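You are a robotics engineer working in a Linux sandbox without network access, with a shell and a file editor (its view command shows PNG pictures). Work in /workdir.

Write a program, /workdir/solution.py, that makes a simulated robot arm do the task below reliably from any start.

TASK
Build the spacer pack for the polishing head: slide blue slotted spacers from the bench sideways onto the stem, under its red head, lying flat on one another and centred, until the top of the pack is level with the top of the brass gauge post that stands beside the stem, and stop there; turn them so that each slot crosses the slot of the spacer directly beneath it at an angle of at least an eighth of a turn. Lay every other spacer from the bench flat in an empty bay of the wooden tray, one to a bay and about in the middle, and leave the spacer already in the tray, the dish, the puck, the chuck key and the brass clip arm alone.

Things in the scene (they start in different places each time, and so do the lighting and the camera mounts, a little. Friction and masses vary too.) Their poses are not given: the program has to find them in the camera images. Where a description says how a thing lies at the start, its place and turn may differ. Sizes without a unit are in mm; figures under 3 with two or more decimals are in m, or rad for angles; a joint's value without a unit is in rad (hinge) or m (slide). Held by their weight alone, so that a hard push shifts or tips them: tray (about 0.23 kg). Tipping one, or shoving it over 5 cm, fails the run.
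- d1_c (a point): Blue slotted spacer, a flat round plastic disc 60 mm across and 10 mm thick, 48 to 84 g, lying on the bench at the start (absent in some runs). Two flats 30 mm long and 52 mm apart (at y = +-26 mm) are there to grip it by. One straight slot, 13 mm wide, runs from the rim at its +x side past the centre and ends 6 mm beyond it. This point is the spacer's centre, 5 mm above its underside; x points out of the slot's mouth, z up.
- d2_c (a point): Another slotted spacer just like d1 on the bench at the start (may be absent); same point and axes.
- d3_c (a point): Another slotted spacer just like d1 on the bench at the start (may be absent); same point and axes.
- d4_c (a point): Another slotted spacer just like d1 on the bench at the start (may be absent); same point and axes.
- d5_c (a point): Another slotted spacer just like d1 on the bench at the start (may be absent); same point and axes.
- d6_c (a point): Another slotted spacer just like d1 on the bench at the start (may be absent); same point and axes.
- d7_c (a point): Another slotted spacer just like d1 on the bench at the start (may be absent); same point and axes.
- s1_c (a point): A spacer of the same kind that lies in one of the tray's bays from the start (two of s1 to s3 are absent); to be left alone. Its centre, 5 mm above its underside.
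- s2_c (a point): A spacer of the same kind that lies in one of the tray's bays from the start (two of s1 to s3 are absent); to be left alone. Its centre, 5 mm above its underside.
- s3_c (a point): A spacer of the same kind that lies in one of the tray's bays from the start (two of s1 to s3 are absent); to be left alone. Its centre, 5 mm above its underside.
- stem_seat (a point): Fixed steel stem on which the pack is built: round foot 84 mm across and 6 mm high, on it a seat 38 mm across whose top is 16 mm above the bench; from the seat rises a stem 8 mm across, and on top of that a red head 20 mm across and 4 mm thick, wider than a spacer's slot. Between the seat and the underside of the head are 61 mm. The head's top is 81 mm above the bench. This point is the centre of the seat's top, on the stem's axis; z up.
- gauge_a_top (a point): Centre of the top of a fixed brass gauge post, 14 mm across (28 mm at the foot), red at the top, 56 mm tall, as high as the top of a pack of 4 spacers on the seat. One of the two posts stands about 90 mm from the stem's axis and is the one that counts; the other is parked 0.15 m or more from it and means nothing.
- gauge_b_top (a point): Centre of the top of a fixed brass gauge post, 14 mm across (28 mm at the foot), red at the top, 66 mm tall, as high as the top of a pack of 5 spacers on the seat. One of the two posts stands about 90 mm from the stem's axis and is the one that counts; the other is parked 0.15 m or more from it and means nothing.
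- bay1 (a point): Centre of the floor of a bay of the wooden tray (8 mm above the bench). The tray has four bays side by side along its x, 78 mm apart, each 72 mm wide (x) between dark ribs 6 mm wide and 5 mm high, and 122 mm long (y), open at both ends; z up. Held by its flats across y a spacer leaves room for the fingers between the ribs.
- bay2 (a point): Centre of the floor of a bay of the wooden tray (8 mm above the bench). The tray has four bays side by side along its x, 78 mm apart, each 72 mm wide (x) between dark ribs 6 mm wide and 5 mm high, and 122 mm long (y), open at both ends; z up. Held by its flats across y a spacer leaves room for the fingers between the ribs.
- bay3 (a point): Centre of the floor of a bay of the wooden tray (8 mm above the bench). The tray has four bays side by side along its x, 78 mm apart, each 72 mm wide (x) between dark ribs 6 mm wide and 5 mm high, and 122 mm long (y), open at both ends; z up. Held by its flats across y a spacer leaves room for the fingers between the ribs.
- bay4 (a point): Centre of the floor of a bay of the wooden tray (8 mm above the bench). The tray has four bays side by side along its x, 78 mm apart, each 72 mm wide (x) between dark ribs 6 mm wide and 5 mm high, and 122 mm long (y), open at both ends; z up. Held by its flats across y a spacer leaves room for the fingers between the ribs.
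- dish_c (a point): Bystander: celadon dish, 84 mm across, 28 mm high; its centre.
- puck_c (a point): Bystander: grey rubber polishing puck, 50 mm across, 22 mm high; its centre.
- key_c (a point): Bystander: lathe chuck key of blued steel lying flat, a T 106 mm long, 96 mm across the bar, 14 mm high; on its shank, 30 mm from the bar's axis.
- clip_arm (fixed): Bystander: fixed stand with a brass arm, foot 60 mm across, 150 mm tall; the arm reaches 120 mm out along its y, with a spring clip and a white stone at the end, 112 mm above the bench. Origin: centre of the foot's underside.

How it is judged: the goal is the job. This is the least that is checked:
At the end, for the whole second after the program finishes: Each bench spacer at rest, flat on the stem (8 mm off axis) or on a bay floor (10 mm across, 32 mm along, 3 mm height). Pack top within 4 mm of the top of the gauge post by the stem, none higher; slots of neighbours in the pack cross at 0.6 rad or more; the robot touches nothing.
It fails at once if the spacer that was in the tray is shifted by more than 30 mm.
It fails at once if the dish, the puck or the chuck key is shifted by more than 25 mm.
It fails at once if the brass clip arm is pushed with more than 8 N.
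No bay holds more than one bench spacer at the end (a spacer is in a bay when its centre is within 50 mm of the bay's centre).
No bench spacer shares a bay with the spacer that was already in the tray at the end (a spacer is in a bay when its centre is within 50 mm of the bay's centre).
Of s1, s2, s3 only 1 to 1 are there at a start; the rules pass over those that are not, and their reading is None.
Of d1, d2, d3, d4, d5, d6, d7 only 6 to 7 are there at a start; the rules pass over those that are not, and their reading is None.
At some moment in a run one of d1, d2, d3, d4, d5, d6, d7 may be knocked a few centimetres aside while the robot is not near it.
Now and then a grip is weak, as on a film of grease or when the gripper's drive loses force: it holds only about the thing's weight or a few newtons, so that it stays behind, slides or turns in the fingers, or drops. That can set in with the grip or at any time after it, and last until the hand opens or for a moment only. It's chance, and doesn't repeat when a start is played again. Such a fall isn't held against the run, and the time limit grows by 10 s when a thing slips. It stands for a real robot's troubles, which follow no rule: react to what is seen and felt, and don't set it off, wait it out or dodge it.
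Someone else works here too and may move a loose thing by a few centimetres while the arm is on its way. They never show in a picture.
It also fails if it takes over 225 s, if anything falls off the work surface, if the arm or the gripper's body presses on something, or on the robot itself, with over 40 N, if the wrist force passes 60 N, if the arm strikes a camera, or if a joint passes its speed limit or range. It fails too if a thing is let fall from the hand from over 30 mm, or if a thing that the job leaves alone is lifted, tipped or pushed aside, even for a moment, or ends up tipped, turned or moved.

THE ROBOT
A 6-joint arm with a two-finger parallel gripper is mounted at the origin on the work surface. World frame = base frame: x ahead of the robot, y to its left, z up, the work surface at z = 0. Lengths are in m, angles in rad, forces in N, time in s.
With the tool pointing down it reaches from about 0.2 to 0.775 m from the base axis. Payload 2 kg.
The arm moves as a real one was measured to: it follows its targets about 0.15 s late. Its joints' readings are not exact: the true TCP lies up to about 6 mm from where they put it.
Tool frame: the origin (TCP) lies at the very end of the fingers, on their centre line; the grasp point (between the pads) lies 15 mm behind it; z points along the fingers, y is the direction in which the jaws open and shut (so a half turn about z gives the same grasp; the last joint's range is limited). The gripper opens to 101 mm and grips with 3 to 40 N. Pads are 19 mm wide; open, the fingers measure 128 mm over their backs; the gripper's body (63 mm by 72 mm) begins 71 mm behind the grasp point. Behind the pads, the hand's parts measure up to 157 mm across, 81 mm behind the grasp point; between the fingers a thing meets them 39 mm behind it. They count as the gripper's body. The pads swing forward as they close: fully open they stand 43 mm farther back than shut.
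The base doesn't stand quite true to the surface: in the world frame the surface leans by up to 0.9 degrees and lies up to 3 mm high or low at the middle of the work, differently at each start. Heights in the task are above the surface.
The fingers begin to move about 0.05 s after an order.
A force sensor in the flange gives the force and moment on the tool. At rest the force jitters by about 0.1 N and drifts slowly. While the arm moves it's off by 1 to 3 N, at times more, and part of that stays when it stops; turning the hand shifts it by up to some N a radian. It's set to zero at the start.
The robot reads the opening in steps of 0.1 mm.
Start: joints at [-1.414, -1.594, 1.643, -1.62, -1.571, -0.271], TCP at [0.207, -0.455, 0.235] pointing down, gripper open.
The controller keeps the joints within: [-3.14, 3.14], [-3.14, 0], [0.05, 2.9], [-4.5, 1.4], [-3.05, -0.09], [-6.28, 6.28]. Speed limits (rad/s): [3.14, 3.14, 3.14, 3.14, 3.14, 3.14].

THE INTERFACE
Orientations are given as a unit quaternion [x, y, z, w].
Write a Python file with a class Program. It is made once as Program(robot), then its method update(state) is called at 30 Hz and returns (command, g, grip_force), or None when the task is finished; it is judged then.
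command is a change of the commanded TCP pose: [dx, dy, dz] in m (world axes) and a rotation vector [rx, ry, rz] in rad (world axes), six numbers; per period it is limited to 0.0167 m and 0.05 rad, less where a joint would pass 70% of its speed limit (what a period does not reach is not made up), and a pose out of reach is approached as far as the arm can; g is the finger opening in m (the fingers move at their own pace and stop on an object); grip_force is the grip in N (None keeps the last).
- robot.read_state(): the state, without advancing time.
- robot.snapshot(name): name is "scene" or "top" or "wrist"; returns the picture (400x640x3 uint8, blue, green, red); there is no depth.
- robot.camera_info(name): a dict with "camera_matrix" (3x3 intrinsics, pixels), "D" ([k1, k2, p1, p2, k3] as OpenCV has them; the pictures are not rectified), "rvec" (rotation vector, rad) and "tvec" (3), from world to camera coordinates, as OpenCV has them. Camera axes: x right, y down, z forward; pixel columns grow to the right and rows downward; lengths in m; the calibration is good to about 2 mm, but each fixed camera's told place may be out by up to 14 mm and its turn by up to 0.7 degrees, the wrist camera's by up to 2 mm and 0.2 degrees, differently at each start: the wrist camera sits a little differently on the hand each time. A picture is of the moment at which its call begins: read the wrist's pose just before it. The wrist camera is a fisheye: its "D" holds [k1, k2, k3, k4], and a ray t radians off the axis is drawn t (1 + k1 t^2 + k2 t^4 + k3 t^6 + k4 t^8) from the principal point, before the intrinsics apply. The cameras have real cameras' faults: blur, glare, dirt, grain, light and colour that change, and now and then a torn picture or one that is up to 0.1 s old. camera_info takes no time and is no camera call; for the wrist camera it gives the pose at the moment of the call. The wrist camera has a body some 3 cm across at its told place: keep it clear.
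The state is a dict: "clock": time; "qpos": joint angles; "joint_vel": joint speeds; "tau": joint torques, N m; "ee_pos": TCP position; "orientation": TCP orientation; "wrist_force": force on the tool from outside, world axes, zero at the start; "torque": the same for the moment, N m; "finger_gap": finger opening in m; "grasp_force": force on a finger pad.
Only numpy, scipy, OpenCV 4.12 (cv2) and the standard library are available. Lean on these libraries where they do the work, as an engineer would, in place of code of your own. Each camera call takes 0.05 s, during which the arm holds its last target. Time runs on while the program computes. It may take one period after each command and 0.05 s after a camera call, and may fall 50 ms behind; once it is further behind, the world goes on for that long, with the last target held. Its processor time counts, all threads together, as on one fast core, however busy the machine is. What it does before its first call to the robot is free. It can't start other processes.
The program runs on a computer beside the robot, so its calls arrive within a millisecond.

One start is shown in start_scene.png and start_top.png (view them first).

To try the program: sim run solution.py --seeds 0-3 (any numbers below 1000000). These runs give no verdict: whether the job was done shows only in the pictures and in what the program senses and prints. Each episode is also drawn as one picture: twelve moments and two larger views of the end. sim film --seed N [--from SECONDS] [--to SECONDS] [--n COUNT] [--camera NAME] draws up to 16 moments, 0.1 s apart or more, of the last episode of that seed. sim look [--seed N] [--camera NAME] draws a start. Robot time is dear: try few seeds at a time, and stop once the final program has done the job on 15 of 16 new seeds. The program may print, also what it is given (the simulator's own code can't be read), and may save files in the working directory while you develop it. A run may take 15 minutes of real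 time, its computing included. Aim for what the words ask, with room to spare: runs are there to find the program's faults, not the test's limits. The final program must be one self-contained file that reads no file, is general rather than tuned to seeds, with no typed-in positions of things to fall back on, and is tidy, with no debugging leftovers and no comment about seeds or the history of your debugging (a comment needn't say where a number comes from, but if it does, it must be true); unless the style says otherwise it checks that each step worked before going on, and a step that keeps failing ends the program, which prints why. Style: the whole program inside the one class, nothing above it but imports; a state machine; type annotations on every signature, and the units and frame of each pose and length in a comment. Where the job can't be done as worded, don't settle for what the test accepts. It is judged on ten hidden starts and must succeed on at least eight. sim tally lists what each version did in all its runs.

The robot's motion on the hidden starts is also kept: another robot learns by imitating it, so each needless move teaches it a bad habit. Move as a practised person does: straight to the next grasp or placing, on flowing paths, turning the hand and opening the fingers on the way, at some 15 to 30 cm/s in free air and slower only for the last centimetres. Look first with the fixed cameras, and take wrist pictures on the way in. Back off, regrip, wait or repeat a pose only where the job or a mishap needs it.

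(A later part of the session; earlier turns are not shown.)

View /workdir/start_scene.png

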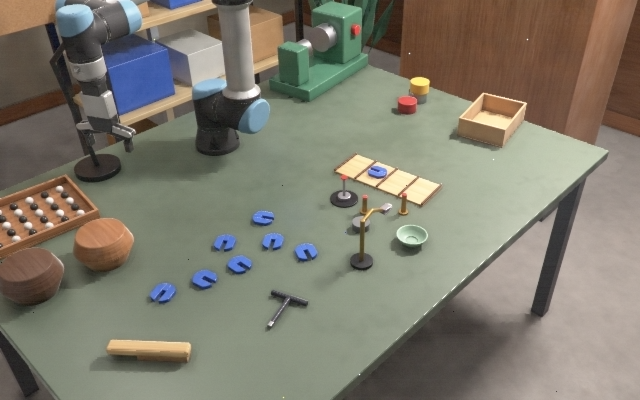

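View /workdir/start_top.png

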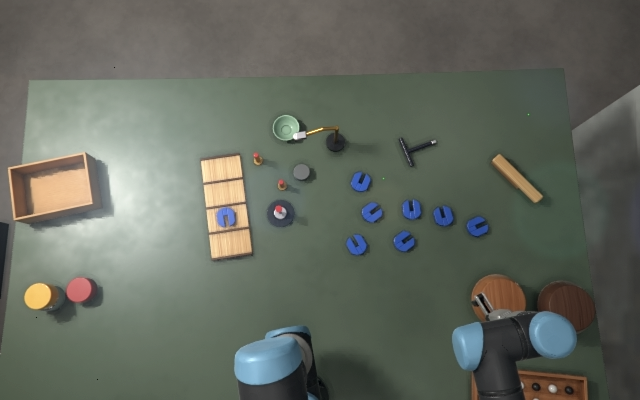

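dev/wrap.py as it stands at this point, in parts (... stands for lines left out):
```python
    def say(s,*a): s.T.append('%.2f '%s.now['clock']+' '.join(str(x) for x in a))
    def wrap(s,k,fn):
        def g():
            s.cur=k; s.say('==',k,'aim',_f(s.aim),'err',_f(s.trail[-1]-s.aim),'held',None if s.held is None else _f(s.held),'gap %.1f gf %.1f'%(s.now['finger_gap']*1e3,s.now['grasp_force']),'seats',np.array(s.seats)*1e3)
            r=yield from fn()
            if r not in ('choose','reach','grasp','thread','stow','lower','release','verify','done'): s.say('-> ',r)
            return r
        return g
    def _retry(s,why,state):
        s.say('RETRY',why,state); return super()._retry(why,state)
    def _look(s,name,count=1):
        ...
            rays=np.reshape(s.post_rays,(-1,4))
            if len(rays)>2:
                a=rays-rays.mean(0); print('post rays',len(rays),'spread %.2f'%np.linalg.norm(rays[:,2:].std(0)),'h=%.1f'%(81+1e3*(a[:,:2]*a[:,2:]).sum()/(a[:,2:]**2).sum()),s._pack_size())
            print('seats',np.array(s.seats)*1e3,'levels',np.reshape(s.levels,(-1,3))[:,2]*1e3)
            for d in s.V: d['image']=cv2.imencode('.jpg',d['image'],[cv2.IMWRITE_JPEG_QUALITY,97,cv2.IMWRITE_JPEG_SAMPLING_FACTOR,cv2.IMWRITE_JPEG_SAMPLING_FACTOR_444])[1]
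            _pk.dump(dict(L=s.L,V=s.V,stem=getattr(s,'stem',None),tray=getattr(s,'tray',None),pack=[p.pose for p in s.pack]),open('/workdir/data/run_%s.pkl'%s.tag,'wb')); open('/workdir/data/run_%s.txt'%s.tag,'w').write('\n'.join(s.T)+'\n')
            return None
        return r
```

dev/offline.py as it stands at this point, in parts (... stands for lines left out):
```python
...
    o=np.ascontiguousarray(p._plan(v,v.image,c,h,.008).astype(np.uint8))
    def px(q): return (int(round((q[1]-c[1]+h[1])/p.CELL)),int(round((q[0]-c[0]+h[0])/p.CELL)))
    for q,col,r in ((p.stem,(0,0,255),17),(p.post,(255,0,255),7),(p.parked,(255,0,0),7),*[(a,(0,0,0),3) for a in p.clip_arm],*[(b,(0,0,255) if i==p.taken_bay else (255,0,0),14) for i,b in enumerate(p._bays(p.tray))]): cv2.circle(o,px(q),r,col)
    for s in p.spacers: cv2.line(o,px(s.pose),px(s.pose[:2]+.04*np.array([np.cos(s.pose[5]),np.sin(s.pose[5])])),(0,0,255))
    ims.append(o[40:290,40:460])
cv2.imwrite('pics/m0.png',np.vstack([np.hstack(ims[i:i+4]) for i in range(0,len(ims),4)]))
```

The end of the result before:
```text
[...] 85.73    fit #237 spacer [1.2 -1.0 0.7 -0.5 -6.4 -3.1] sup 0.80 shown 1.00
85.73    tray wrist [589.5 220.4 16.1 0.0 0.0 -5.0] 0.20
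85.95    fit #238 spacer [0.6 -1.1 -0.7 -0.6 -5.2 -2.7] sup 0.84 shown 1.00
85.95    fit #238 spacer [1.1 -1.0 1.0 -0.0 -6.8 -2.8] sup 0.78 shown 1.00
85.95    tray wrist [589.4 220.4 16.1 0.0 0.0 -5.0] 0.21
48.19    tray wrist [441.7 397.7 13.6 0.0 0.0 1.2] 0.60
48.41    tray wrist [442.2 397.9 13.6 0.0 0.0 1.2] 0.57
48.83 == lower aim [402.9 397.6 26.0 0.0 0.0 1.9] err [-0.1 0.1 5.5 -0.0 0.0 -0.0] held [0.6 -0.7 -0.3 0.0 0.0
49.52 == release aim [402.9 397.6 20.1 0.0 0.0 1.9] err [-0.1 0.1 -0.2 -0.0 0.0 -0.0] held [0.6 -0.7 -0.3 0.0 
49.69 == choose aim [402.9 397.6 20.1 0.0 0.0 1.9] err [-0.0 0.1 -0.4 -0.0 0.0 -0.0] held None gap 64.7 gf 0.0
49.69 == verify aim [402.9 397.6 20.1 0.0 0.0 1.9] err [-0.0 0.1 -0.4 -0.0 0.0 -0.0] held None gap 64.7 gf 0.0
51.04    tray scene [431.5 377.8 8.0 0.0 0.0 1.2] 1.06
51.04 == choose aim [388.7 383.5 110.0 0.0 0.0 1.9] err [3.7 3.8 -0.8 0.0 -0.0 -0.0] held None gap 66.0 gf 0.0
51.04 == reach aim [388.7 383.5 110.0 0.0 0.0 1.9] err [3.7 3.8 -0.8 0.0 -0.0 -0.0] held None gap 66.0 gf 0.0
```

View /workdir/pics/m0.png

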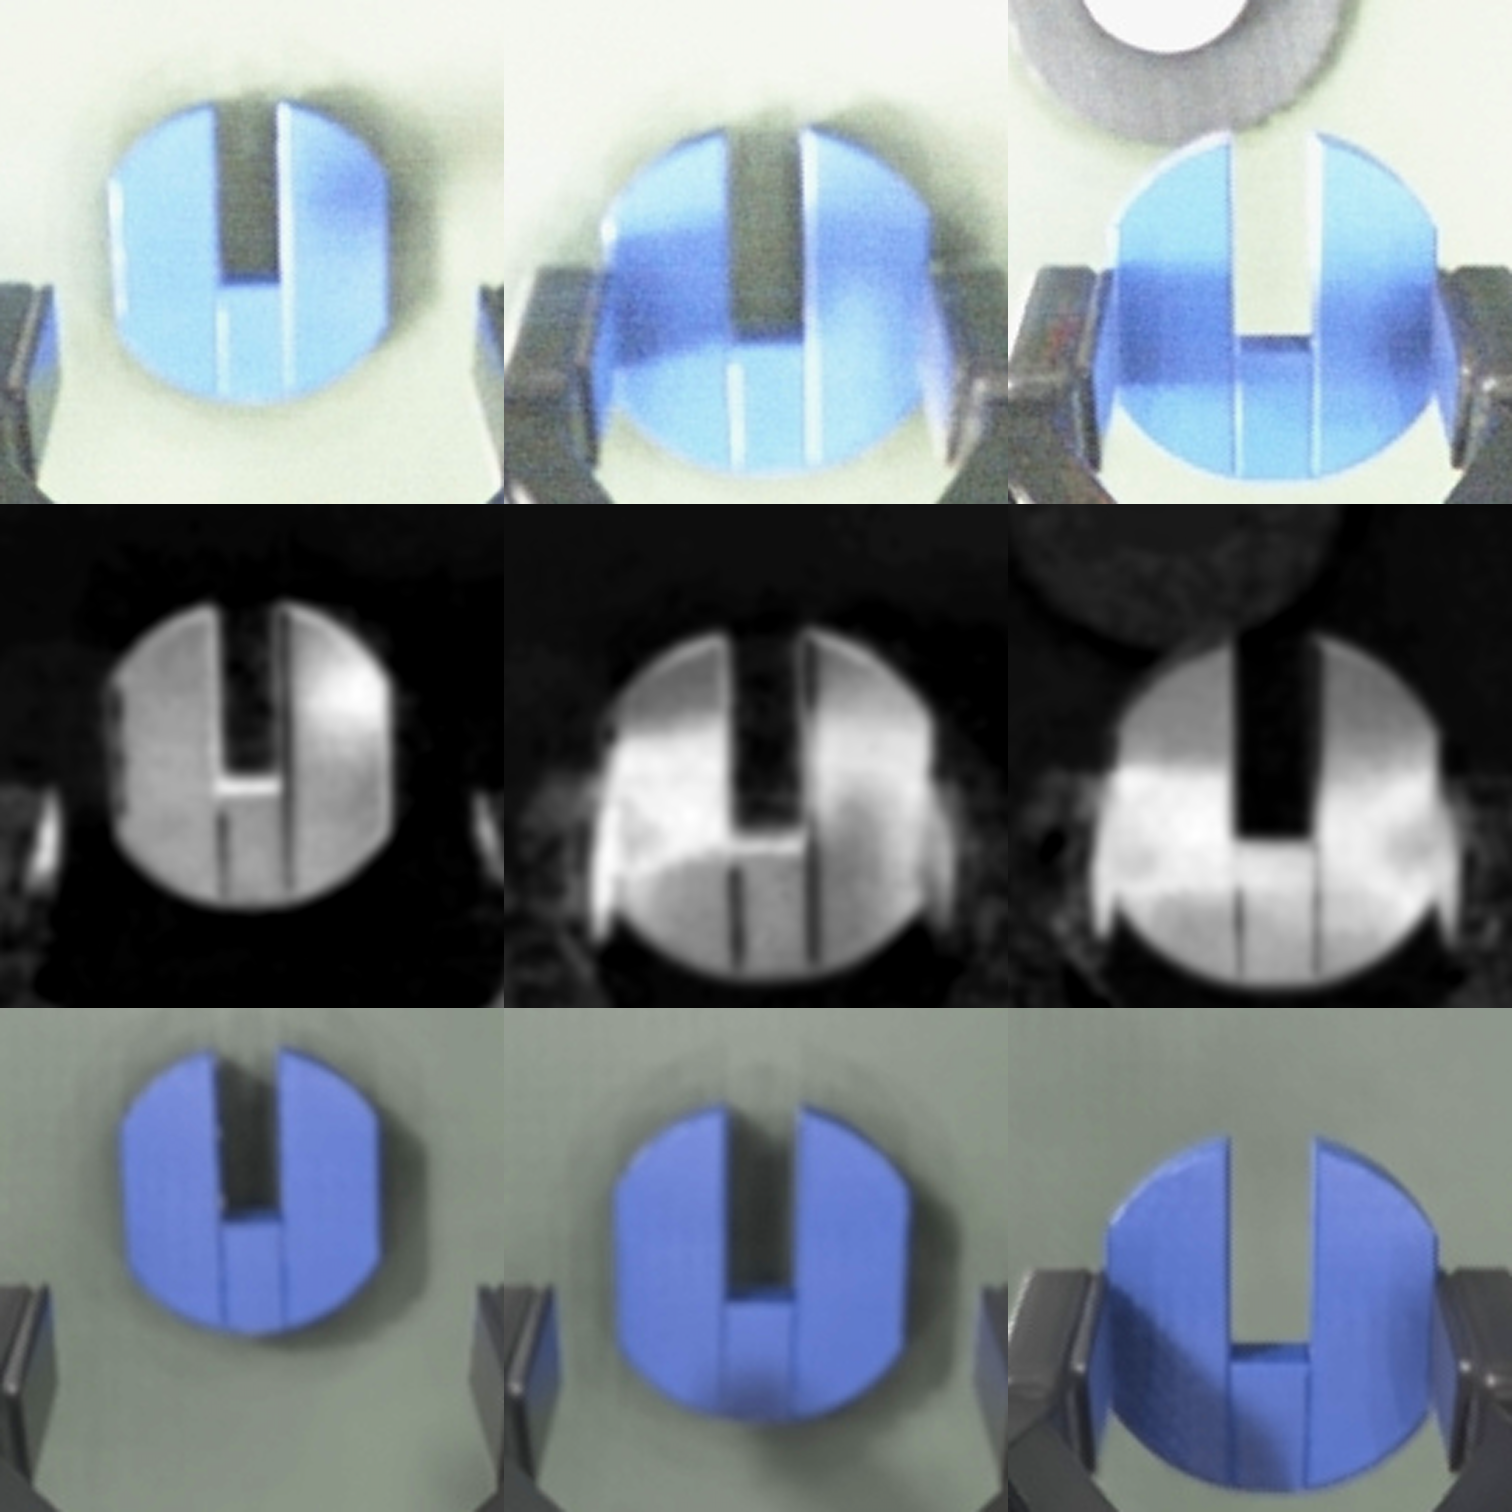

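```bash
cd /workdir; cat > dev/j.py <<'E'
from show import *
np.set_printoptions(precision=3,suppress=True)
d=load(2); P.tray=d['tray']; ims=[]
ks=[i for i,v in enumerate(d['V']) if v['name']=='scene' and 49<v['t']<52]
print(P._bays(P.tray))
for k in [1]+ks:
    v=view(d['V'][k]); f=P._find_spacers(v,*P.BENCH,.018,.6); print(k,f[f[:,1]>.3], P._find_tray([v],P.tray,(.21,.16),P.tray[5:],0.,2.),v.eye)
    ims.append(cv2.resize(P._plan(v,v.image,P.tray,(.2,.14),.018),None,fx=3,fy=3))
    ims.append(cv2.resize(np.dstack([P._plan(v,P._tint(v,'blue'),P.tray,(.2,.14),.018)+100]*3),None,fx=3,fy=3))
cv2.imwrite('pics/m0.png',np.clip(np.hstack(ims[:2]+ims[-2:]),0,255).astype(np.uint8))
E
python3 dev/j.py
```

View /workdir/pics/m0.png

```text
[[0.326 0.393]
 [0.404 0.396]
 [0.482 0.4  ]
 [0.56  0.403]]
1 [[0.305 0.427 0.013 0.    0.    2.88 ]] (array([0.423, 0.401, 0.008, 0.   , 0.   , 0.045]), 1.230585674243091) [ 1.503 -1.021  1.059]
130 [[ 0.312  0.408  0.013  0.     0.     1.222]
 [ 0.39   0.408  0.013  0.     0.    -2.182]] (array([0.432, 0.38 , 0.008, 0.   , 0.   , 0.045]), 1.0989428812871014) [ 1.51  -1.041  1.059]
133 [[ 0.312  0.408  0.013  0.     0.     2.88 ]
 [ 0.39   0.405  0.013  0.     0.    -0.087]] (array([0.432, 0.377, 0.008, 0.   , 0.   , 0.045]), 1.0463469082722698) [ 1.51  -1.041  1.059]
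```

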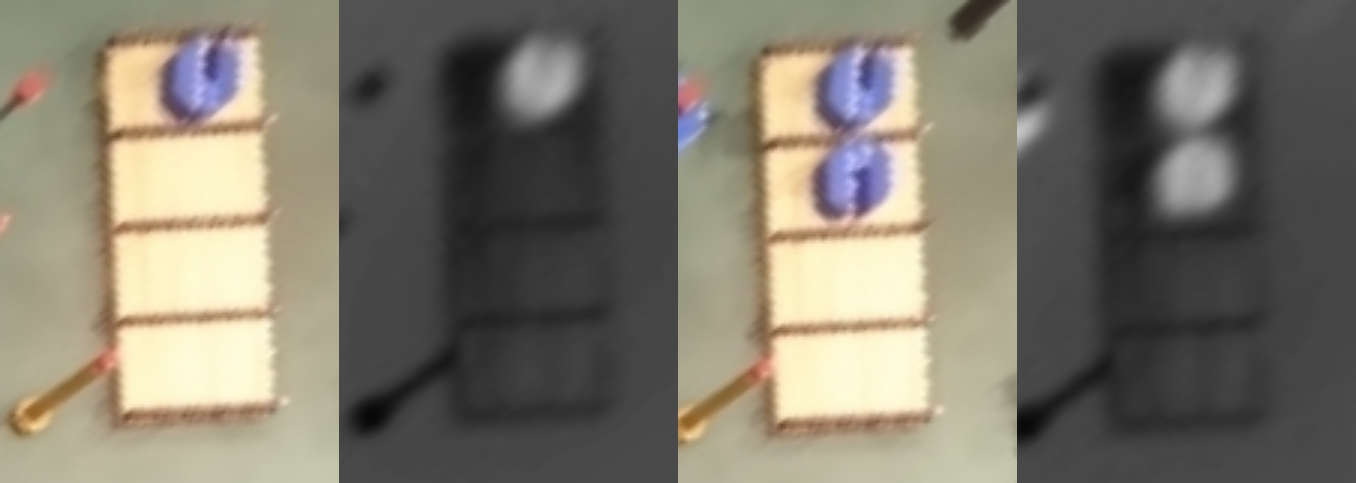

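```bash
cd /workdir; python3 - <<'E'
exec(open('dev/ed.py').read())

rep("FINGERTIP = (-0.0015, 0.0, -0.0005)             # m, grip frame: middle of the fingers' ends",
    "FINGERTIP = (-0.0015, 0.0, -0.001)              # m, grip frame: middle of the fingers' ends\n"
    "    HEEL = 0.0015                                   # m by which their lowest corner is lower")
rep("HOVER = 0.005  ","HOVER = 0.0065 ")
rep('''    CREEP = 0.012                                   # m/s while feeling for contact
''','''    CREEP = {"spacer": 0.014, "fingers": 0.009}     # m/s while feeling for contact with these
''')
rep('''    RANGE_ERROR = 0.01 ''','''    KNOWN = 0.0015                                  # m: standard error of a height known well enough
    RANGE_ERROR = 0.02 ''')
between("        self.slides: list","        self.head =",'''        self.grasped = Record()                     # how it was taken, see _grasp
        self.width = self.FLATS                     # m across the grip
        self.job = ""                               # where it goes: "pack", "bay" or "bench"
        self.rest = np.zeros(6)                     # the pose in which it is to lie there
        self.asides: list[float] = []               # m, grip frame: y at which held spacers appear
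        self.shifts = {"top": np.zeros(2), "scene": np.zeros(2)}    # m, added to told places
        self.soundings: list[np.ndarray] = []       # what touch told of the bench, see _bench
''')
rep('''"reach": self._reach,
                       "grasp": self._grasp, "thread": self._thread, "stow": self._stow,
                       "set_aside": self._set_aside, "lower": self._lower,
''','''"reach": self._reach,
                       "feel": self._feel, "grasp": self._grasp, "thread": self._thread,
                       "stow": self._stow, "set_aside": self._set_aside, "lower": self._lower,
''')
rep('''        self.spacers = [self._new_spacer(pose) for pose in seen]
''','''        self.spacers = [self._new_spacer(pose) for pose in seen]
        self.clutter = self._find_clutter(views[0])
''')
rep("return way + self._best_grip(spacer).cost + spacer.misses - 0.5 * spacer.fallen",
    "return way + self._best_grip(spacer).cost + max(spacer.misses - 1, 0) - 0.5 * spacer.fallen")

between("    def _reach(self) -> Step:","    def _recover(self)",'''    def _reach(self) -> Step:
        """Brings the open fingers round the target, following it in wrist pictures."""
        spacer, track = self.target, self._new_track()
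        grip = self.grip = self._best_grip(spacer)
        self.width, self.opening = grip.width, grip.opening
        self.head = self._new_track()

        def goal() -> np.ndarray:
            return self._grip_pose(spacer, grip)

        def watch(left: float) -> str:
            if left > 0.004 and self._picture_due(spacer.pose):
                view, before = self._look("wrist"), spacer.pose.copy()
                self._sight_stem(view)
                self._sight_spacer(view, spacer, track)
                jump = spacer.pose[:2] - before[:2]
                if not self.anchored and track.sightings:
                    self.anchored = True
                    self._shift_map(jump, spacer)
                elif np.linalg.norm(jump) > 0.006:
                    if left < 0.045 or self._best_grip(spacer).kind != grip.kind:
                        return "moved"
            if not self._sure(track, 0.7):
                return "wait"
            if spacer.bay >= 0 and self._in_its_bay(spacer):
                return "in place"
            return "creep" if left < 0.025 and (grip.tight or self._raised(spacer)) else "go"

        outcome = yield from self._follow(self._route(goal, 0.08), watch, 0.025)
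        if outcome == "in place":
            spacer.place, spacer.fallen = "bay", False
            return "choose"
        if outcome == "moved":
            return self._retry("the spacer has moved", "reach")
        if outcome != "arrived":
            spacer.misses += 1
            return self._retry(f"reaching for a spacer: {outcome}", "search")
        known = self._bench(spacer.pose)[1] < self.KNOWN
        return "grasp" if known and not spacer.misses and not self._raised(spacer) else "feel"

    def _feel(self) -> Step:
        """Finds by touch the height of what the target lies on, where sight alone is not enough."""
        spacer, raised = self.target, self._raised(self.target)
        heel = self.FINGERTIP[2] - self.HEEL + np.cos(self.LEAN) * (
            self._pad_setback(self.opening) - self._pad_setback(self.FLATS))    # its z, grip frame
        deepest = spacer.pose[2] - self.THICK / 2 - (0.003 if raised else 0.012) - heel
        if (yield from self._creep_down(deepest, self.CREEP["fingers"])):
            level = self.trail[-1][2] + heel
            spacer.pose[2] = np.clip(level + self.THICK / 2, None, spacer.pose[2] + 0.002 if raised else None)
            if not raised:
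                self.soundings.append(np.r_[1.0, spacer.pose[:2] - self.BENCH[0], level])
            self._halt(np.r_[self.aim[:2], level + self.THICK / 2, self.aim[3:]]
                       + (self._pad_setback(self.FLATS) - self._pad_setback(self.width)) * self.UP)
        elif raised:
            self.aim = self._grip_pose(spacer, self.grip) - 0.0015 * self.UP
        else:
            return self._retry("the bench is not where it was seen", "search")
        return "grasp"

    def _grasp(self) -> Step:
        """Shuts the fingers, and checks by width and by sight how the spacer is held."""
        spacer = self.target
        yield from self._settle(0.0015)
        self.opening = self.width - self.SQUEEZE
        began, gap, zero = self.now["clock"], np.inf, self.force_zero[2]
        while self.now["clock"] < began + (0.2 if gap - self.now["finger_gap"] < 0.0002 else 1.0):
            gap = self.now["finger_gap"]
            if self.now["wrist_force"][2] - zero > self.BUMP:       # the pads swing onto the bench
                self._halt(self.aim + 0.0004 * self.UP)
            yield
        gap = self.now["finger_gap"]
        if gap < self.FLATS - 0.0016:
            spacer.misses += 1
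            return self._retry("the fingers did not get a full hold", "recover")
        self.held = self._pose(np.linalg.inv(self._matrix(self.trail[-1])) @ self._matrix(spacer.pose))
        self.held[[1, 3, 4, 5]] = np.median(self.asides or [0.0]), 0, 0, 0      # the pads square it
        self.grasped = Record(gap=gap, pose=spacer.pose.copy(), shaken=spacer.fallen, askew=0)
        spacer.place, spacer.bay = "hand", -1
        if self.grip.turn or gap > self.FLATS + 0.002:
            return self._retry("a spacer is not held by its flats", "set_aside")
        return "thread" if self.job == "pack" else "stow"

    def _thread(self) -> Step:
        """Carries the spacer to the stem and slides it on, a little above the pack."""
        heading, first = self._heading(), self._bench(self.stem)[1] > self.KNOWN
        way_in = np.array([np.cos(heading), np.sin(heading), 0.0])
        self.head = self._new_track()

        def goal() -> np.ndarray:
            self.rest = np.r_[self.stem[:2], self._pack_level(len(self.pack)), 0, 0, heading]
            return self._carry_pose(self.rest, self.HOVER + 0.003 * (first and len(self.pack) < 4))

        def watch(left: float) -> str:
            if 0.01 < left < 0.3 and self._picture_due():
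                view = self._look("wrist")
                if left > 0.05:
                    self._sight_held(view)
                self._sight_stem(view)
            return self._grip_verdict(self._sure(self.head, 0.7) or left < 0.04)

        route = self._route(goal, 0.105 if first else 0.06, -self.ENTRY * way_in)
        return self._after_carry((yield from self._follow(route, watch, 0.048)), "thread")

    def _stow(self) -> Step:
        """Carries the spacer to the nearest empty bay, to a little above its floor."""
        taken = {self.taken_bay} | {other.bay for other in self.spacers if other.place == "bay"}
        empty = [bay for bay in range(4) if bay not in taken]
        if not empty:
            return self._retry("no bay is empty", "set_aside")
        ways = np.linalg.norm(self._bays(self.tray)[empty] - self.aim[:2], axis=1)
        bay = self.target.bay = empty[int(ways.argmin())]
        self.tray[2] = self._bench(self._bays(self.tray)[bay])[0] + self.BAY_FLOOR
        floor, track = self.tray[2], self._new_track()

        def goal() -> np.ndarray:
            self.rest = np.r_[self._bays(self.tray)[bay], floor + self.THICK / 2, 0, 0, self.tray[5]]
            return self._carry_pose(self.rest, self.HOVER + 0.001)

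        def watch(left: float) -> str:
            if 0.01 < left < 0.25 and self._picture_due():
                view = self._look("wrist")
                self._sight_held(view)
                self._sight_tray(view, floor, track)
            return self._grip_verdict(self._sure(track, 2.0))

        route = self._route(goal, 0.07)
        return self._after_carry((yield from self._follow(route, watch, 0.02)), "stow")

    def _set_aside(self) -> Step:
        """Carries a badly held spacer to a clear place, to be gripped afresh."""
        self.job, self.target.bay = "bench", -1
        others = self._obstacles(self.target)

        def fitness(home: np.ndarray) -> float:
            room = (np.linalg.norm(others[:, :2] - home[:2], axis=1) - others[:, 2]).min()
            return min(room, 0.055) - 0.02 * np.linalg.norm(home[:2] - self.aim[:2])

        home = max((spacer.home for spacer in self.spacers), key=fitness)
        self.held[5] = -self.grip.turn
        self.rest = np.r_[home[:2], self._bench(home)[0] + self.THICK / 2, 0, 0, home[5]]
        drooping = 0.025 if self.grasped.askew else 0.0     # m that its rim may hang low

        def goal() -> np.ndarray:
            return self._carry_pose(self.rest, self.HOVER + drooping)

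        def watch(left: float) -> str:
            return "go"

        route = self._route(goal, 0.07 + drooping)
        return self._after_carry((yield from self._follow(route, watch)), "set_aside")

    def _lower(self) -> Step:
        """Sets the spacer down until it is felt to bear."""
        if (yield from self._creep_down(self._carry_pose(self.rest, -0.005)[2], self.CREEP["spacer"])):
            self._halt(np.r_[self.aim[:2], self.trail[-1][2] + 0.0002, self.aim[3:]])
            under = {"pack": self.SEAT + len(self.pack) * self.THICK, "bay": self.BAY_FLOOR, "bench": 0.0}
            rise = self._held_pose()[2] - under[self.job] - self.grasped.pose[2]    # of the bench
            expected = self._bench(self.rest)[0] - self._bench(self.grasped.pose)[0]
            if not self.grasped.shaken and abs(rise - expected) < 0.002 + 3 * self._bench(self.rest)[1]:
                self.soundings.append(np.r_[0.0, self.rest[:2] - self.grasped.pose[:2], rise])
        else:
            self.grasped.shaken = True
        return "release"

    def _release(self) -> Step:
        """Lets go, and checks that the spacer lies where it should and that the rest still do."""
        spacer = self.target
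        spacer.pose = self._held_pose()
        spacer.pose[2:5] = self._pack_level(len(self.pack)) if self.job == "pack" else self.rest[2], 0, 0
        self.held, self.opening = None, self.width + self.SPREAD
        spacer.place, spacer.fallen = "hand", False
        yield
        self._rescan()
        yield
        if self.job != "bench" and not self._lies_right(spacer):
            spacer.fallen = True
            return self._retry("a spacer did not come to lie right", "recover")
        spacer.place = self.job
        if self.job == "pack":
            self.pack.append(spacer)
        return "choose"

''')
between("    def _after_carry(","    # ------------------------------------------------------------------ the map",'''    def _after_carry(self, outcome: str, again: str) -> str:
        """The state that follows a carry with this outcome."""
        if outcome == "arrived":
            return "lower"
        if outcome == "dropped":
            pose = self.target.pose = self._held_pose()
            if np.linalg.norm(pose[:2] - self.rest[:2]) < self.RADIUS and pose[2] < self.rest[2] + 0.015:
                return "release"
            pose[2:5] = self._bench(pose)[0] + self.THICK / 2, 0, 0
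            return self._retry("a spacer slipped out of the fingers", "recover")
        self.grasped.shaken = True
        regrip = outcome == "askew" or self.failures["carrying a spacer: blocked", id(self.target)] > 0
        return self._retry(f"carrying a spacer: {outcome}", "set_aside" if regrip else again)

    def _grip_verdict(self, sure: bool) -> str:
        """Whether a carry may go on, given whether its end has been seen well."""
        if self.grasped.askew > 2:
            return "askew"
        return "go" if sure and not self.grasped.askew else "wait"

    def _dropped(self) -> bool:
        """Whether the held spacer is gone; also notes any sign that it has moved in the fingers."""
        if self.held is None:
            return False
        gap = self.now["finger_gap"]
        self.grasped.shaken |= abs(gap - self.grasped.gap) > 0.0004 or self.now["grasp_force"] < self.GRIP / 2
        return gap < self.width - self.SQUEEZE + 0.001

''')
between("    def _bench(self","    def _bays(self",'''    def _bench(self, at: np.ndarray) -> tuple[float, float]:
        """World z of the bench under a point, and its standard error.

        The bench is a plane fitted to the soundings: [1, dx, dy, z] for a height felt at (dx, dy)
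        from the middle, and [0, dx, dy, dz] for the rise between where a spacer was taken and set down.
        """
        rows = np.reshape(self.soundings, (-1, 4)) / 0.0006
        covariance = np.linalg.inv(rows[:, :3].T @ rows[:, :3] + np.diag(np.array([0.005, 0.009, 0.009]) ** -2))
        here = np.r_[1.0, at[:2] - self.BENCH[0]]
        return float(here @ covariance @ rows[:, :3].T @ rows[:, 3]), float(np.sqrt(here @ covariance @ here))

    def _expected(self, at: np.ndarray, above: float) -> tuple[float, float]:
        """World z of a point this far above the bench, and how far sight may overrule it."""
        level, error = self._bench(at)
        return level + above, error if error > self.KNOWN else 0.0002

    def _pack_level(self, index: int) -> float:
        """World z of the centre of the pack's spacer of this index."""
        level, error = self._bench(self.stem)
        return (level if error < self.KNOWN else self.stem[2] - self.HEAD) + self.SEAT + (index + 0.5) * self.THICK

    def _raised(self, spacer: Record) -> bool:
        """Whether a spacer may have fallen on something other than the bare bench."""
        return spacer.fallen and (spacer.pose[2] - self._bench(spacer.pose)[0] > self.THICK / 2 + 0.004
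                                  or np.linalg.norm(spacer.pose[:2] - self.stem[:2]) < 0.07
                                  or self._over_tray(spacer.pose, self.RADIUS))

    def _on_stem(self) -> bool:
        """Whether the held spacer is under the head or has the stem in its slot."""
        return self.held is not None and self.aim[2] < self.stem[2] and \\
            np.linalg.norm(self.aim[:2] - self.stem[:2]) < self.ENTRY - 0.015

''')
between("    def _over_tray(self","    def _obstacles",'''    def _in_tray_frame(self, pose: np.ndarray, bay: int | None = None) -> np.ndarray:
        """How far a pose lies from the centre of the tray or of a bay, along the tray's x and y."""
        offset = pose[:2] - (self.tray[:2] if bay is None else self._bays(self.tray)[bay])
        return np.abs(offset @ self._matrix(self.tray)[:2, :2])

    def _over_tray(self, pose: np.ndarray, margin: float = 0.0) -> bool:
        return bool(np.all(self._in_tray_frame(pose) - margin < self.TRAY_HALF))

    def _in_its_bay(self, spacer: Record) -> bool:
        return bool(np.all(self._in_tray_frame(spacer.pose, spacer.bay) < (0.005, 0.012)))

''')
rep("*self.clip_arm, *loose,","*self.clip_arm, *self.clutter, *loose,")
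between("    def _rescan(self","    def _hidden_by_pack",'''    def _rescan(self, lost: Record | None = None) -> None:
        """Brings the map up to date with the fixed cameras; a lost spacer may be anywhere."""
        views = [self._look(name) for name in self.shifts]
        found = [self._lying_spacers(view) for view in views]
        seen = self._merge(found)
        known = [spacer for spacer in self.spacers if spacer.place != "pack"]
        reaches = [1.0 if spacer is lost else 0.04 if spacer.place == "hand" else 0.12 for spacer in known]
        pairs = self._pair([spacer.pose for spacer in known], seen, reaches)
        for index, match in pairs.items():
            spacer, off = known[index], np.linalg.norm(seen[match][:2] - known[index].pose[:2])
            if off > {"bench": 0.018, "bay": 0.033, "hand": np.inf}[spacer.place]:
                print(f"a spacer lies {off:.3f} m from where it was")
                spacer.fallen |= spacer.place == "bay"
                spacer.pose, spacer.place = seen[match], "bench"
        for match in set(range(len(seen))) - set(pairs.values()):
            if all(len(rows) and cdist([seen[match][:2]], rows[:, :2]).min() < 0.03 for rows in found):
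                print("one more spacer has come into sight")
                self.spacers.append(self._new_spacer(seen[match]))

    def _lying_spacers(self, view: Record) -> np.ndarray:
        """Poses of the spacers that a fixed camera shows, but for those to be left alone."""
        poses = self._find_spacers(view, *self.BENCH, self.THICK)
        for pose in poses:
            floor = self.BAY_FLOOR * self._over_tray(pose, 0.02)
            pose[:2] += (view.eye[:2] - pose[:2]) * floor / view.eye[2]
            pose[2] += self._bench(pose)[0] + floor
        return poses[[not self._left_alone(view, pose) for pose in poses]]

''')
between("    def _hidden_by_pack","    @staticmethod\n    def _pair",'''    def _left_alone(self, view: Record, pose: np.ndarray) -> bool:
        """Whether what looks like a spacer at this pose is the tray's own spacer or the pack."""
        if np.all(self._in_tray_frame(pose, self.taken_bay) < (self.BAY_PITCH / 2, self.TRAY_HALF[1])):
            return True
        top = np.r_[self.stem[:2], self._pack_level(len(self.pack))]
        shadow = view.eye + (top - view.eye) * (pose[2] - view.eye[2]) / (top[2] - view.eye[2])
        return bool(cdist([pose[:2]], np.linspace(top[:2], shadow[:2], 5)).min() < 0.022)

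''')
between("        obstacles = self._obstacles(spacer)\n        grips = []","    def _grip_pose",'''        obstacles = self._obstacles(spacer)
        if np.linalg.norm(spacer.pose[:2] - spacer.home[:2]) > 0.012:
            near = self.clutter[np.linalg.norm(self.clutter - spacer.pose[:2], axis=1) < 0.08]
            obstacles = np.vstack([obstacles, *((*spot, 0.002, self._bench(spot)[0] + 0.03) for spot in near)])
        obstacles[:, 3] -= 0.003                    # the fingers may pass closer above than beside
        grips = []
        for turn, spread, along, rise in product((0.0, 0.96, -0.96), (self.SPREAD, 0.008), (0, 0.007, -0.007), (0, 0.003)):
            if turn and along:
                continue
            width = 2 * self.RADIUS if turn else self.FLATS
            grip = Record(kind=len(grips), turn=turn, width=width, opening=width + spread, along=along, rise=rise)
            pose = self._grip_pose(spacer, grip)
            room = min(self._clearance(pose + np.outer((0, 0.03, 0.06), self.UP), self._hand(grip.opening, False), obstacles).min(),
                       self._clearance(pose[None], self._hand(width, False), obstacles)[0])
            grip.tight = room < 0.004
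            grip.cost = 200 * max(0.004 - room, 0) + 0.6 * abs(turn) + 10 * (self.SPREAD - spread + abs(along)) + 50 * rise
            grips.append(grip)
            if grip.cost == 0:
                break
        return grips[int(np.argmin([grip.cost for grip in grips]))]

''')
rep('''        yaws = np.arctan2(self.stem[1], self.stem[0]) + np.linspace(-1.5, 1.7, 65)
''','''        yaws = np.r_[self.aim[5], np.arctan2(self.stem[1], self.stem[0]) + np.linspace(-1.5, 1.7, 65)]
''')
rep('''        cost += 50 * np.maximum(0.01 - room, 0)
        if self.pack:
            cost += 10.0 * (np.abs(np.sin(yaws - self.pack[-1].pose[5])) < np.sin(self.CROSSING))
''','''        cost += 50 * np.maximum(0.01 - room, 0)
        least = np.full(len(yaws), self.CROSSING)
        cost[0], least[0] = -1.0 if self._on_stem() else np.inf, self.CROSSING - 0.15   # half on already
        if self.pack:
            cost += 10.0 * (np.abs(np.sin(yaws - self.pack[-1].pose[5])) < np.sin(least))
''')
between("        start = [self.aim.copy()]","        ground = self._bench(self.stem)[0]\n        lowest",'''        start = [self.aim.copy()]
        if self._on_stem():
            ahead = np.array([np.cos(self.aim[5]), np.sin(self.aim[5]), 0, 0, 0, 0])
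            start.append(start[0] + 0.004 * self.UP * (goal()[2] > self.aim[2] + 0.002))
            if entry is None or abs(goal()[5] - self.aim[5]) > 0.01 or self.failures["carrying a spacer: blocked", id(self.target)]:
                start.append(start[1] - (self.ENTRY - (self.stem - self.aim) @ ahead) * ahead)
            else:
                def onward() -> np.ndarray:
                    return self._round(start[0], [(start[1], 0.002)], goal())

                return onward
''')
rep('''        `watch` is given the way still to go. It answers "go", "wait" (stay at least `gate`
        before the end) or a reason to stop.''','''        `watch` is given the way still to go. It answers "go", "creep", "wait" (stay at least
        `gate` before the end) or a reason to stop.''')
rep('''            if verdict not in ("go", "wait"):
                return verdict
            free = left if verdict == "go" else max(left - gate, 0.0)''','''            if verdict not in ("go", "creep", "wait"):
                return verdict
            free = max(left - gate, 0.0) if verdict == "wait" else left''')
rep('''np.sqrt(2 * self.ACCELERATION * free))''','''np.sqrt(2 * self.ACCELERATION * free), self.CREEP["fingers"] if verdict == "creep" else np.inf)''')
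rep('''    def _withdraw(self''','''    def _creep_down(self, deepest: float, speed: float) -> Generator[None, None, bool]:
        """Lowers the hand until it touches something, at most to this world z; tells whether it did."""
        zero, began = self.force_zero[2], self.now["clock"]
        while self.trail[-1][2] > deepest + 0.0005 and self.now["clock"] < began + 5 and not self._dropped():
            if self.now["wrist_force"][2] - zero > self.TOUCH:
                return True
            zero += 0.1 * (self.now["wrist_force"][2] - zero)
            self.aim[2] = max(deepest, self.aim[2] - speed * self.period)
            yield
        return False

    def _withdraw(self''')

between("        spacer = [arc(self.RADIUS, 126","        self.outlines",'''        rims = [arc(self.RADIUS, 135, 225, 22), line((-self.SLOT_END, -0.003), (-self.SLOT_END, 0.003), (1, 0), 3)]
        flats = []
        for side in (1, -1):
            flat, slot = side * self.FLATS / 2, side * self.SLOT / 2
            rims += [arc(self.RADIUS, side * 18, side * 54, 9), line((-0.002, slot), (0.026, slot), (0, -side), 11)]
            flats.append(line((-0.012, flat), (0.012, flat), (0, side), 10))
''')
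rep('''{"spacer": outline(spacer, self.THICK / 2, self.THICK, "blue", 0.0002),
''','''{"spacer": outline(rims + flats, self.THICK / 2, self.THICK, "blue", 0.0003),
                         "held": outline(rims, self.THICK / 2, self.THICK, "blue", 0.0003),  # pads mirror the flats
''')
rep('''        wood = ribs = 0.0
''','''        wood = ribs = shown = 0.0
''')
rep('''            shown = self.unhidden if view.name == "wrist" else np.ones_like(valid)
''','''            unhidden = self.unhidden if view.name == "wrist" else np.ones_like(valid)
''')
rep("valid, shown)]","valid, unhidden)]")
rep('''0, 1.5) * plans[3]
''','''0, 1.5) * plans[3]
            shown += plans[3]
''')
rep('''                best = (value, np.r_[place, floor, 0, 0, yaw])
        return best[1], best[0]
''','''                best = (value, np.r_[place, floor, 0, 0, yaw], inside)
        share = cv2.filter2D(shown, -1, np.float32(best[2] / best[2].sum()), borderType=cv2.BORDER_CONSTANT)
        cell_of_best = np.rint((best[1][:2] - centre[:2]) / cell).astype(int) + np.array(wood.shape) // 2
        return best[1], best[0] / max(share[tuple(cell_of_best)] / len(views), 0.3)
''')
rep("        best = (-np.inf, np.zeros(6))\n        for yaw in yaws:","        best = (-np.inf, None, None)\n        for yaw in yaws:")
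rep('''    # ------------------------------------------------------------------ measuring with''','''    def _find_clutter(self, view: Record) -> np.ndarray:
        """Rows of [x, y] where something other than bench, spacers, stem or tray shows from above."""
        cell = 0.006
        plan = self._plan(view, cv2.blur(view.image, (3, 3)), *self.BENCH, 0.015, cell) + 1
        ground = cv2.medianBlur(plan.clip(1, 255).astype(np.uint8), 35).astype(np.float32)
        light = plan.sum(2) / ground.sum(2)
        hue = np.abs(plan / plan.sum(2, keepdims=True) - ground / ground.sum(2, keepdims=True)).sum(2)
        odd = cv2.morphologyEx(np.uint8((hue > 0.06) | (light > 1.35) | (light < 0.45)), cv2.MORPH_OPEN, np.ones((2, 2)))
        spots = self.BENCH[0] + cell * (np.argwhere(odd) - np.array(odd.shape) // 2)
        spacers = cdist(spots, [spacer.pose[:2] for spacer in self.spacers]).min(1)
        fixtures = cdist(spots, [self.stem[:2], *self._bays(self.tray)]) - (0.055, 0.085, 0.085, 0.085, 0.085)
        return spots[(spacers > 0.045) & (fixtures.min(1) > 0)]

    # ------------------------------------------------------------------ measuring with''')

between("    def _sight_spacer(","    def _sight_red",'''    def _sight_spacer(self, view: Record, spacer: Record, track: Record) -> None:
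        """Updates a lying spacer's pose from a wrist picture."""
        seen = [pose for pose in self._find_spacers(view, spacer.pose, (0.12, 0.12), spacer.pose[2] + self.THICK / 2, 0.7)
                if not self._left_alone(view, pose)]
        others = [other.pose for other in self.spacers if other.place in ("bench", "bay") and other is not spacer]
        match = self._pair([spacer.pose, *others], seen, [0.09] * (1 + len(others))).get(0)
        guesses = [spacer.pose * (1, 1, 1, 0, 0, 1)]
        if match is not None:
            guesses = [seen[match], seen[match] + (0, 0, 0, 0, 0, np.pi)] + guesses
        for guess in guesses:
            fit = self._fit(view, "spacer", guess, self.ASKEW if spacer.fallen else self.FLAT)
            if fit is not None and fit.support > 0.65 and fit.shown > 0.6:
                z, leeway = self._expected(fit.pose, self.THICK / 2)
                raised = self._raised(Record(fallen=spacer.fallen, pose=fit.pose))
                return self._fuse(view, fit, track, spacer.pose, (z, 0.02 if raised else leeway))

    def _sight_held(self, view: Record) -> None:
        """Updates the held spacer's place in the grip frame, and counts pictures that show it askew."""
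        grip = self._matrix(view.grip)
        local = Record(**vars(view))
        local.turn, local.eye = view.turn @ grip[:3, :3], (view.eye - grip[:3, 3]) @ grip[:3, :3]
        fit = self._fit(local, "held", self.held, np.array([0.005, 0.005, 1e-4, 1e-3, 1e-3, 1e-3]), False)
        if fit.support > 0.6:
            self.asides.append(fit.pose[1])
            self.held[:2] = self.held[0] + 0.6 * (fit.pose[0] - self.held[0]), np.median(self.asides)
        if fit.support > 0.6 and not self.grasped.shaken:
            self.grasped.askew = 0
            return
        free = self._fit(local, "held", self.held, np.array([0.008, 0.001, 0.003, 1e-3, 0.2, 1e-3]), False)
        turned = free.support > 0.6 and abs(free.pose[4]) > 0.2
        unlike = self.grasped.shaken and max(fit.support, free.support) < 0.6
        self.grasped.askew = self.grasped.askew + 1 if turned or unlike or abs(self.held[0]) > 0.012 else 0

''')
between("        level, error = self._bench(self.stem)\n        z = (np.median","        if self._sure(self.head, 0.1)",'''        stem = self.stem.copy()
        self._fuse(view, fit, self.head, stem, self._expected(stem, self.HEAD))
''')
s=s[:s.index("    def _lies_right")]+'''    def _lies_right(self, spacer: Record) -> bool:
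        """Checks in wrist pictures that a spacer just let go is centred on its place.

        If they show nothing clearly, an undisturbed grip and a felt contact vouch for it.
        """
        right = not self.grasped.shaken
        for _ in range(2):
            view = self._look("wrist")
            guesses = [spacer.pose, *self._find_spacers(view, spacer.pose, (0.07, 0.07), spacer.pose[2] + self.THICK / 2, 0.7)]
            fits = [self._fit(view, "spacer", guess, np.array([0.005, 0.005, 0.001, 1e-3, 1e-3, 0.05]), False)
                    for guess in guesses if np.linalg.norm(guess[:2] - spacer.pose[:2]) < 0.04]
            best = fits[int(np.argmax([fit.support for fit in fits]))]
            if best.support > 0.5:
                spacer.pose[:2] = best.pose[:2]
                right = bool(np.linalg.norm(best.pose[:2] - self.rest[:2]) < 0.0045)
            if right:
                break
        return right
'''
save()
w=open('dev/wrap.py').read()
w=w.replace(",'seats',np.array(s.seats)*1e3)",", 'grasped',{k:v for k,v in vars(s.grasped).items() if k in ('shaken','askew')})")
w=w.replace("print('seats',np.array(s.seats)*1e3,'levels',np.reshape(s.levels,(-1,3))[:,2]*1e3)","S=np.reshape(s.soundings,(-1,4)); print('soundings',S[:,0],'res',(S[:,3]-S[:,:3]@np.linalg.lstsq(S[:,:3],S[:,3])[0])*1e3,'pack yaw',np.degrees([p.pose[5] for p in s.pack]).round(),'off',np.array([1e3*np.linalg.norm(p.pose[:2]-s.stem[:2]) for p in s.pack]))")
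w=w.replace("('choose','reach',","('choose','feel','reach',").replace("pack=[p.pose for p in s.pack])","pack=[p.pose for p in s.pack],clutter=s.clutter)")
w=w.replace("    def _retry(s,","    def _lies_right(s,sp):\n        r=super()._lies_right(sp); s.say('LIES',r,s.job,'off %.1f'%(1e3*np.linalg.norm(sp.pose[:2]-s.rest[:2])),_f(sp.pose)); return r\n    def _retry(s,")
open('dev/wrap.py','w').write(w)
E
sed -i 's/^    for s in p.spacers: cv2.line/    for q in p.clutter: cv2.circle(o,px(q),0,(0,255,255))\n&/' dev/offline.py; python3 dev/offline.py 0 24 >/dev/null; dev/run.sh 0,2,4,5
```

View /workdir/pics/m0.png

```text
seed 0: ran (59.63 s, 0.51 s of it while the program computed)
  peaks (forces smoothed over 0.04 s; joint_speed as a share of its limit): {'wrist_N': 17.98, 'joint_speed': 0.38}; upsets: ['d2 knocked at 39.9 s']
    32.8 s: a spacer slipped out of the fingers
    done: 5 on the stem, 2 in the tray
    post rays 10 spread 0.45 h=67.0 5
    soundings [1. 0. 0. 0. 0. 0. 0.] res [ 0.  -0.   0.2  0.  -0.2  0.   0. ] pack yaw [ -8. -69.  -8.  55.  -8.] off [0.8 1.3 1.1 2.7 2. ]
seed 2: ran (55.42 s, 0.5 s of it while the program computed)
  peaks (forces smoothed over 0.04 s; joint_speed as a share of its limit): {'wrist_N': 16.72, 'joint_speed': 0.49}; upsets: ['d1 was moved 19 mm at 2.1 s', 'd7 knocked at 44.1 s']
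    a spacer lies 0.019 m from where it was
    done: 5 on the stem, 1 in the tray
    post rays 21 spread 0.55 h=65.9 5
    soundings [1. 0. 0. 1. 0. 0. 0. 0.] res [ 0.   0.   0.1 -0.   0.1  0.  -0.4  0.2] pack yaw [ -7.  61.  -2.  61. 121.] off [1.7 1.5 1.8 1.5 0.5]
seed 4: ran (65.02 s, 0.67 s of it while the program computed)
  peaks (forces smoothed over 0.04 s; joint_speed as a share of its limit): {'wrist_N': 14.44, 'joint_speed': 0.46}
    done: 4 on the stem, 3 in the tray
    post rays 8 spread 0.38 h=56.5 4
    soundings [1. 0. 1. 0. 0. 0. 0. 0. 0.] res [ 0.2  0.  -0.2 -0.  -0.1  0.3  0.1  0.1 -0.2] pack yaw [-29.  34.  95.  32.] off [2.  0.2 3.1 0.2]
seed 5: ran (77.07 s, 0.63 s of it while the program computed)
  peaks (forces smoothed over 0.04 s; joint_speed as a share of its limit): {'wrist_N': 13.22, 'joint_speed': 0.48}; upsets: ['d7 knocked at 46.4 s']
    5.3 s: a spacer slipped out of the fingers
    46.0 s: reaching for a spacer: not seen clearly
    a spacer lies 0.048 m from where it was
    60.2 s: reaching for a spacer: not seen clearly
    65.5 s: reaching for a spacer: not seen clearly
    70.5 s: reaching for a spacer: not seen clearly
    giving up after 5 tries: reaching for a spacer: not seen clearly
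    post rays 16 spread 0.47 h=59.4 4
    soundings [1. 1. 0. 0. 0. 0.] res [ 0.  -0.  -0.   0.1 -0.1  0. ] pack yaw [-10. -72.  37. -26.] off [0.9 2.4 3.8 0.6]
seed 0 drawn, picture: /workdir/pics/film_38_0.png
seed 2 drawn, picture: /workdir/pics/film_38_2.png
seed 4 drawn, picture: /workdir/pics/film_38_4.png
seed 5 drawn, picture: /workdir/pics/film_38_5.png
4 run
```

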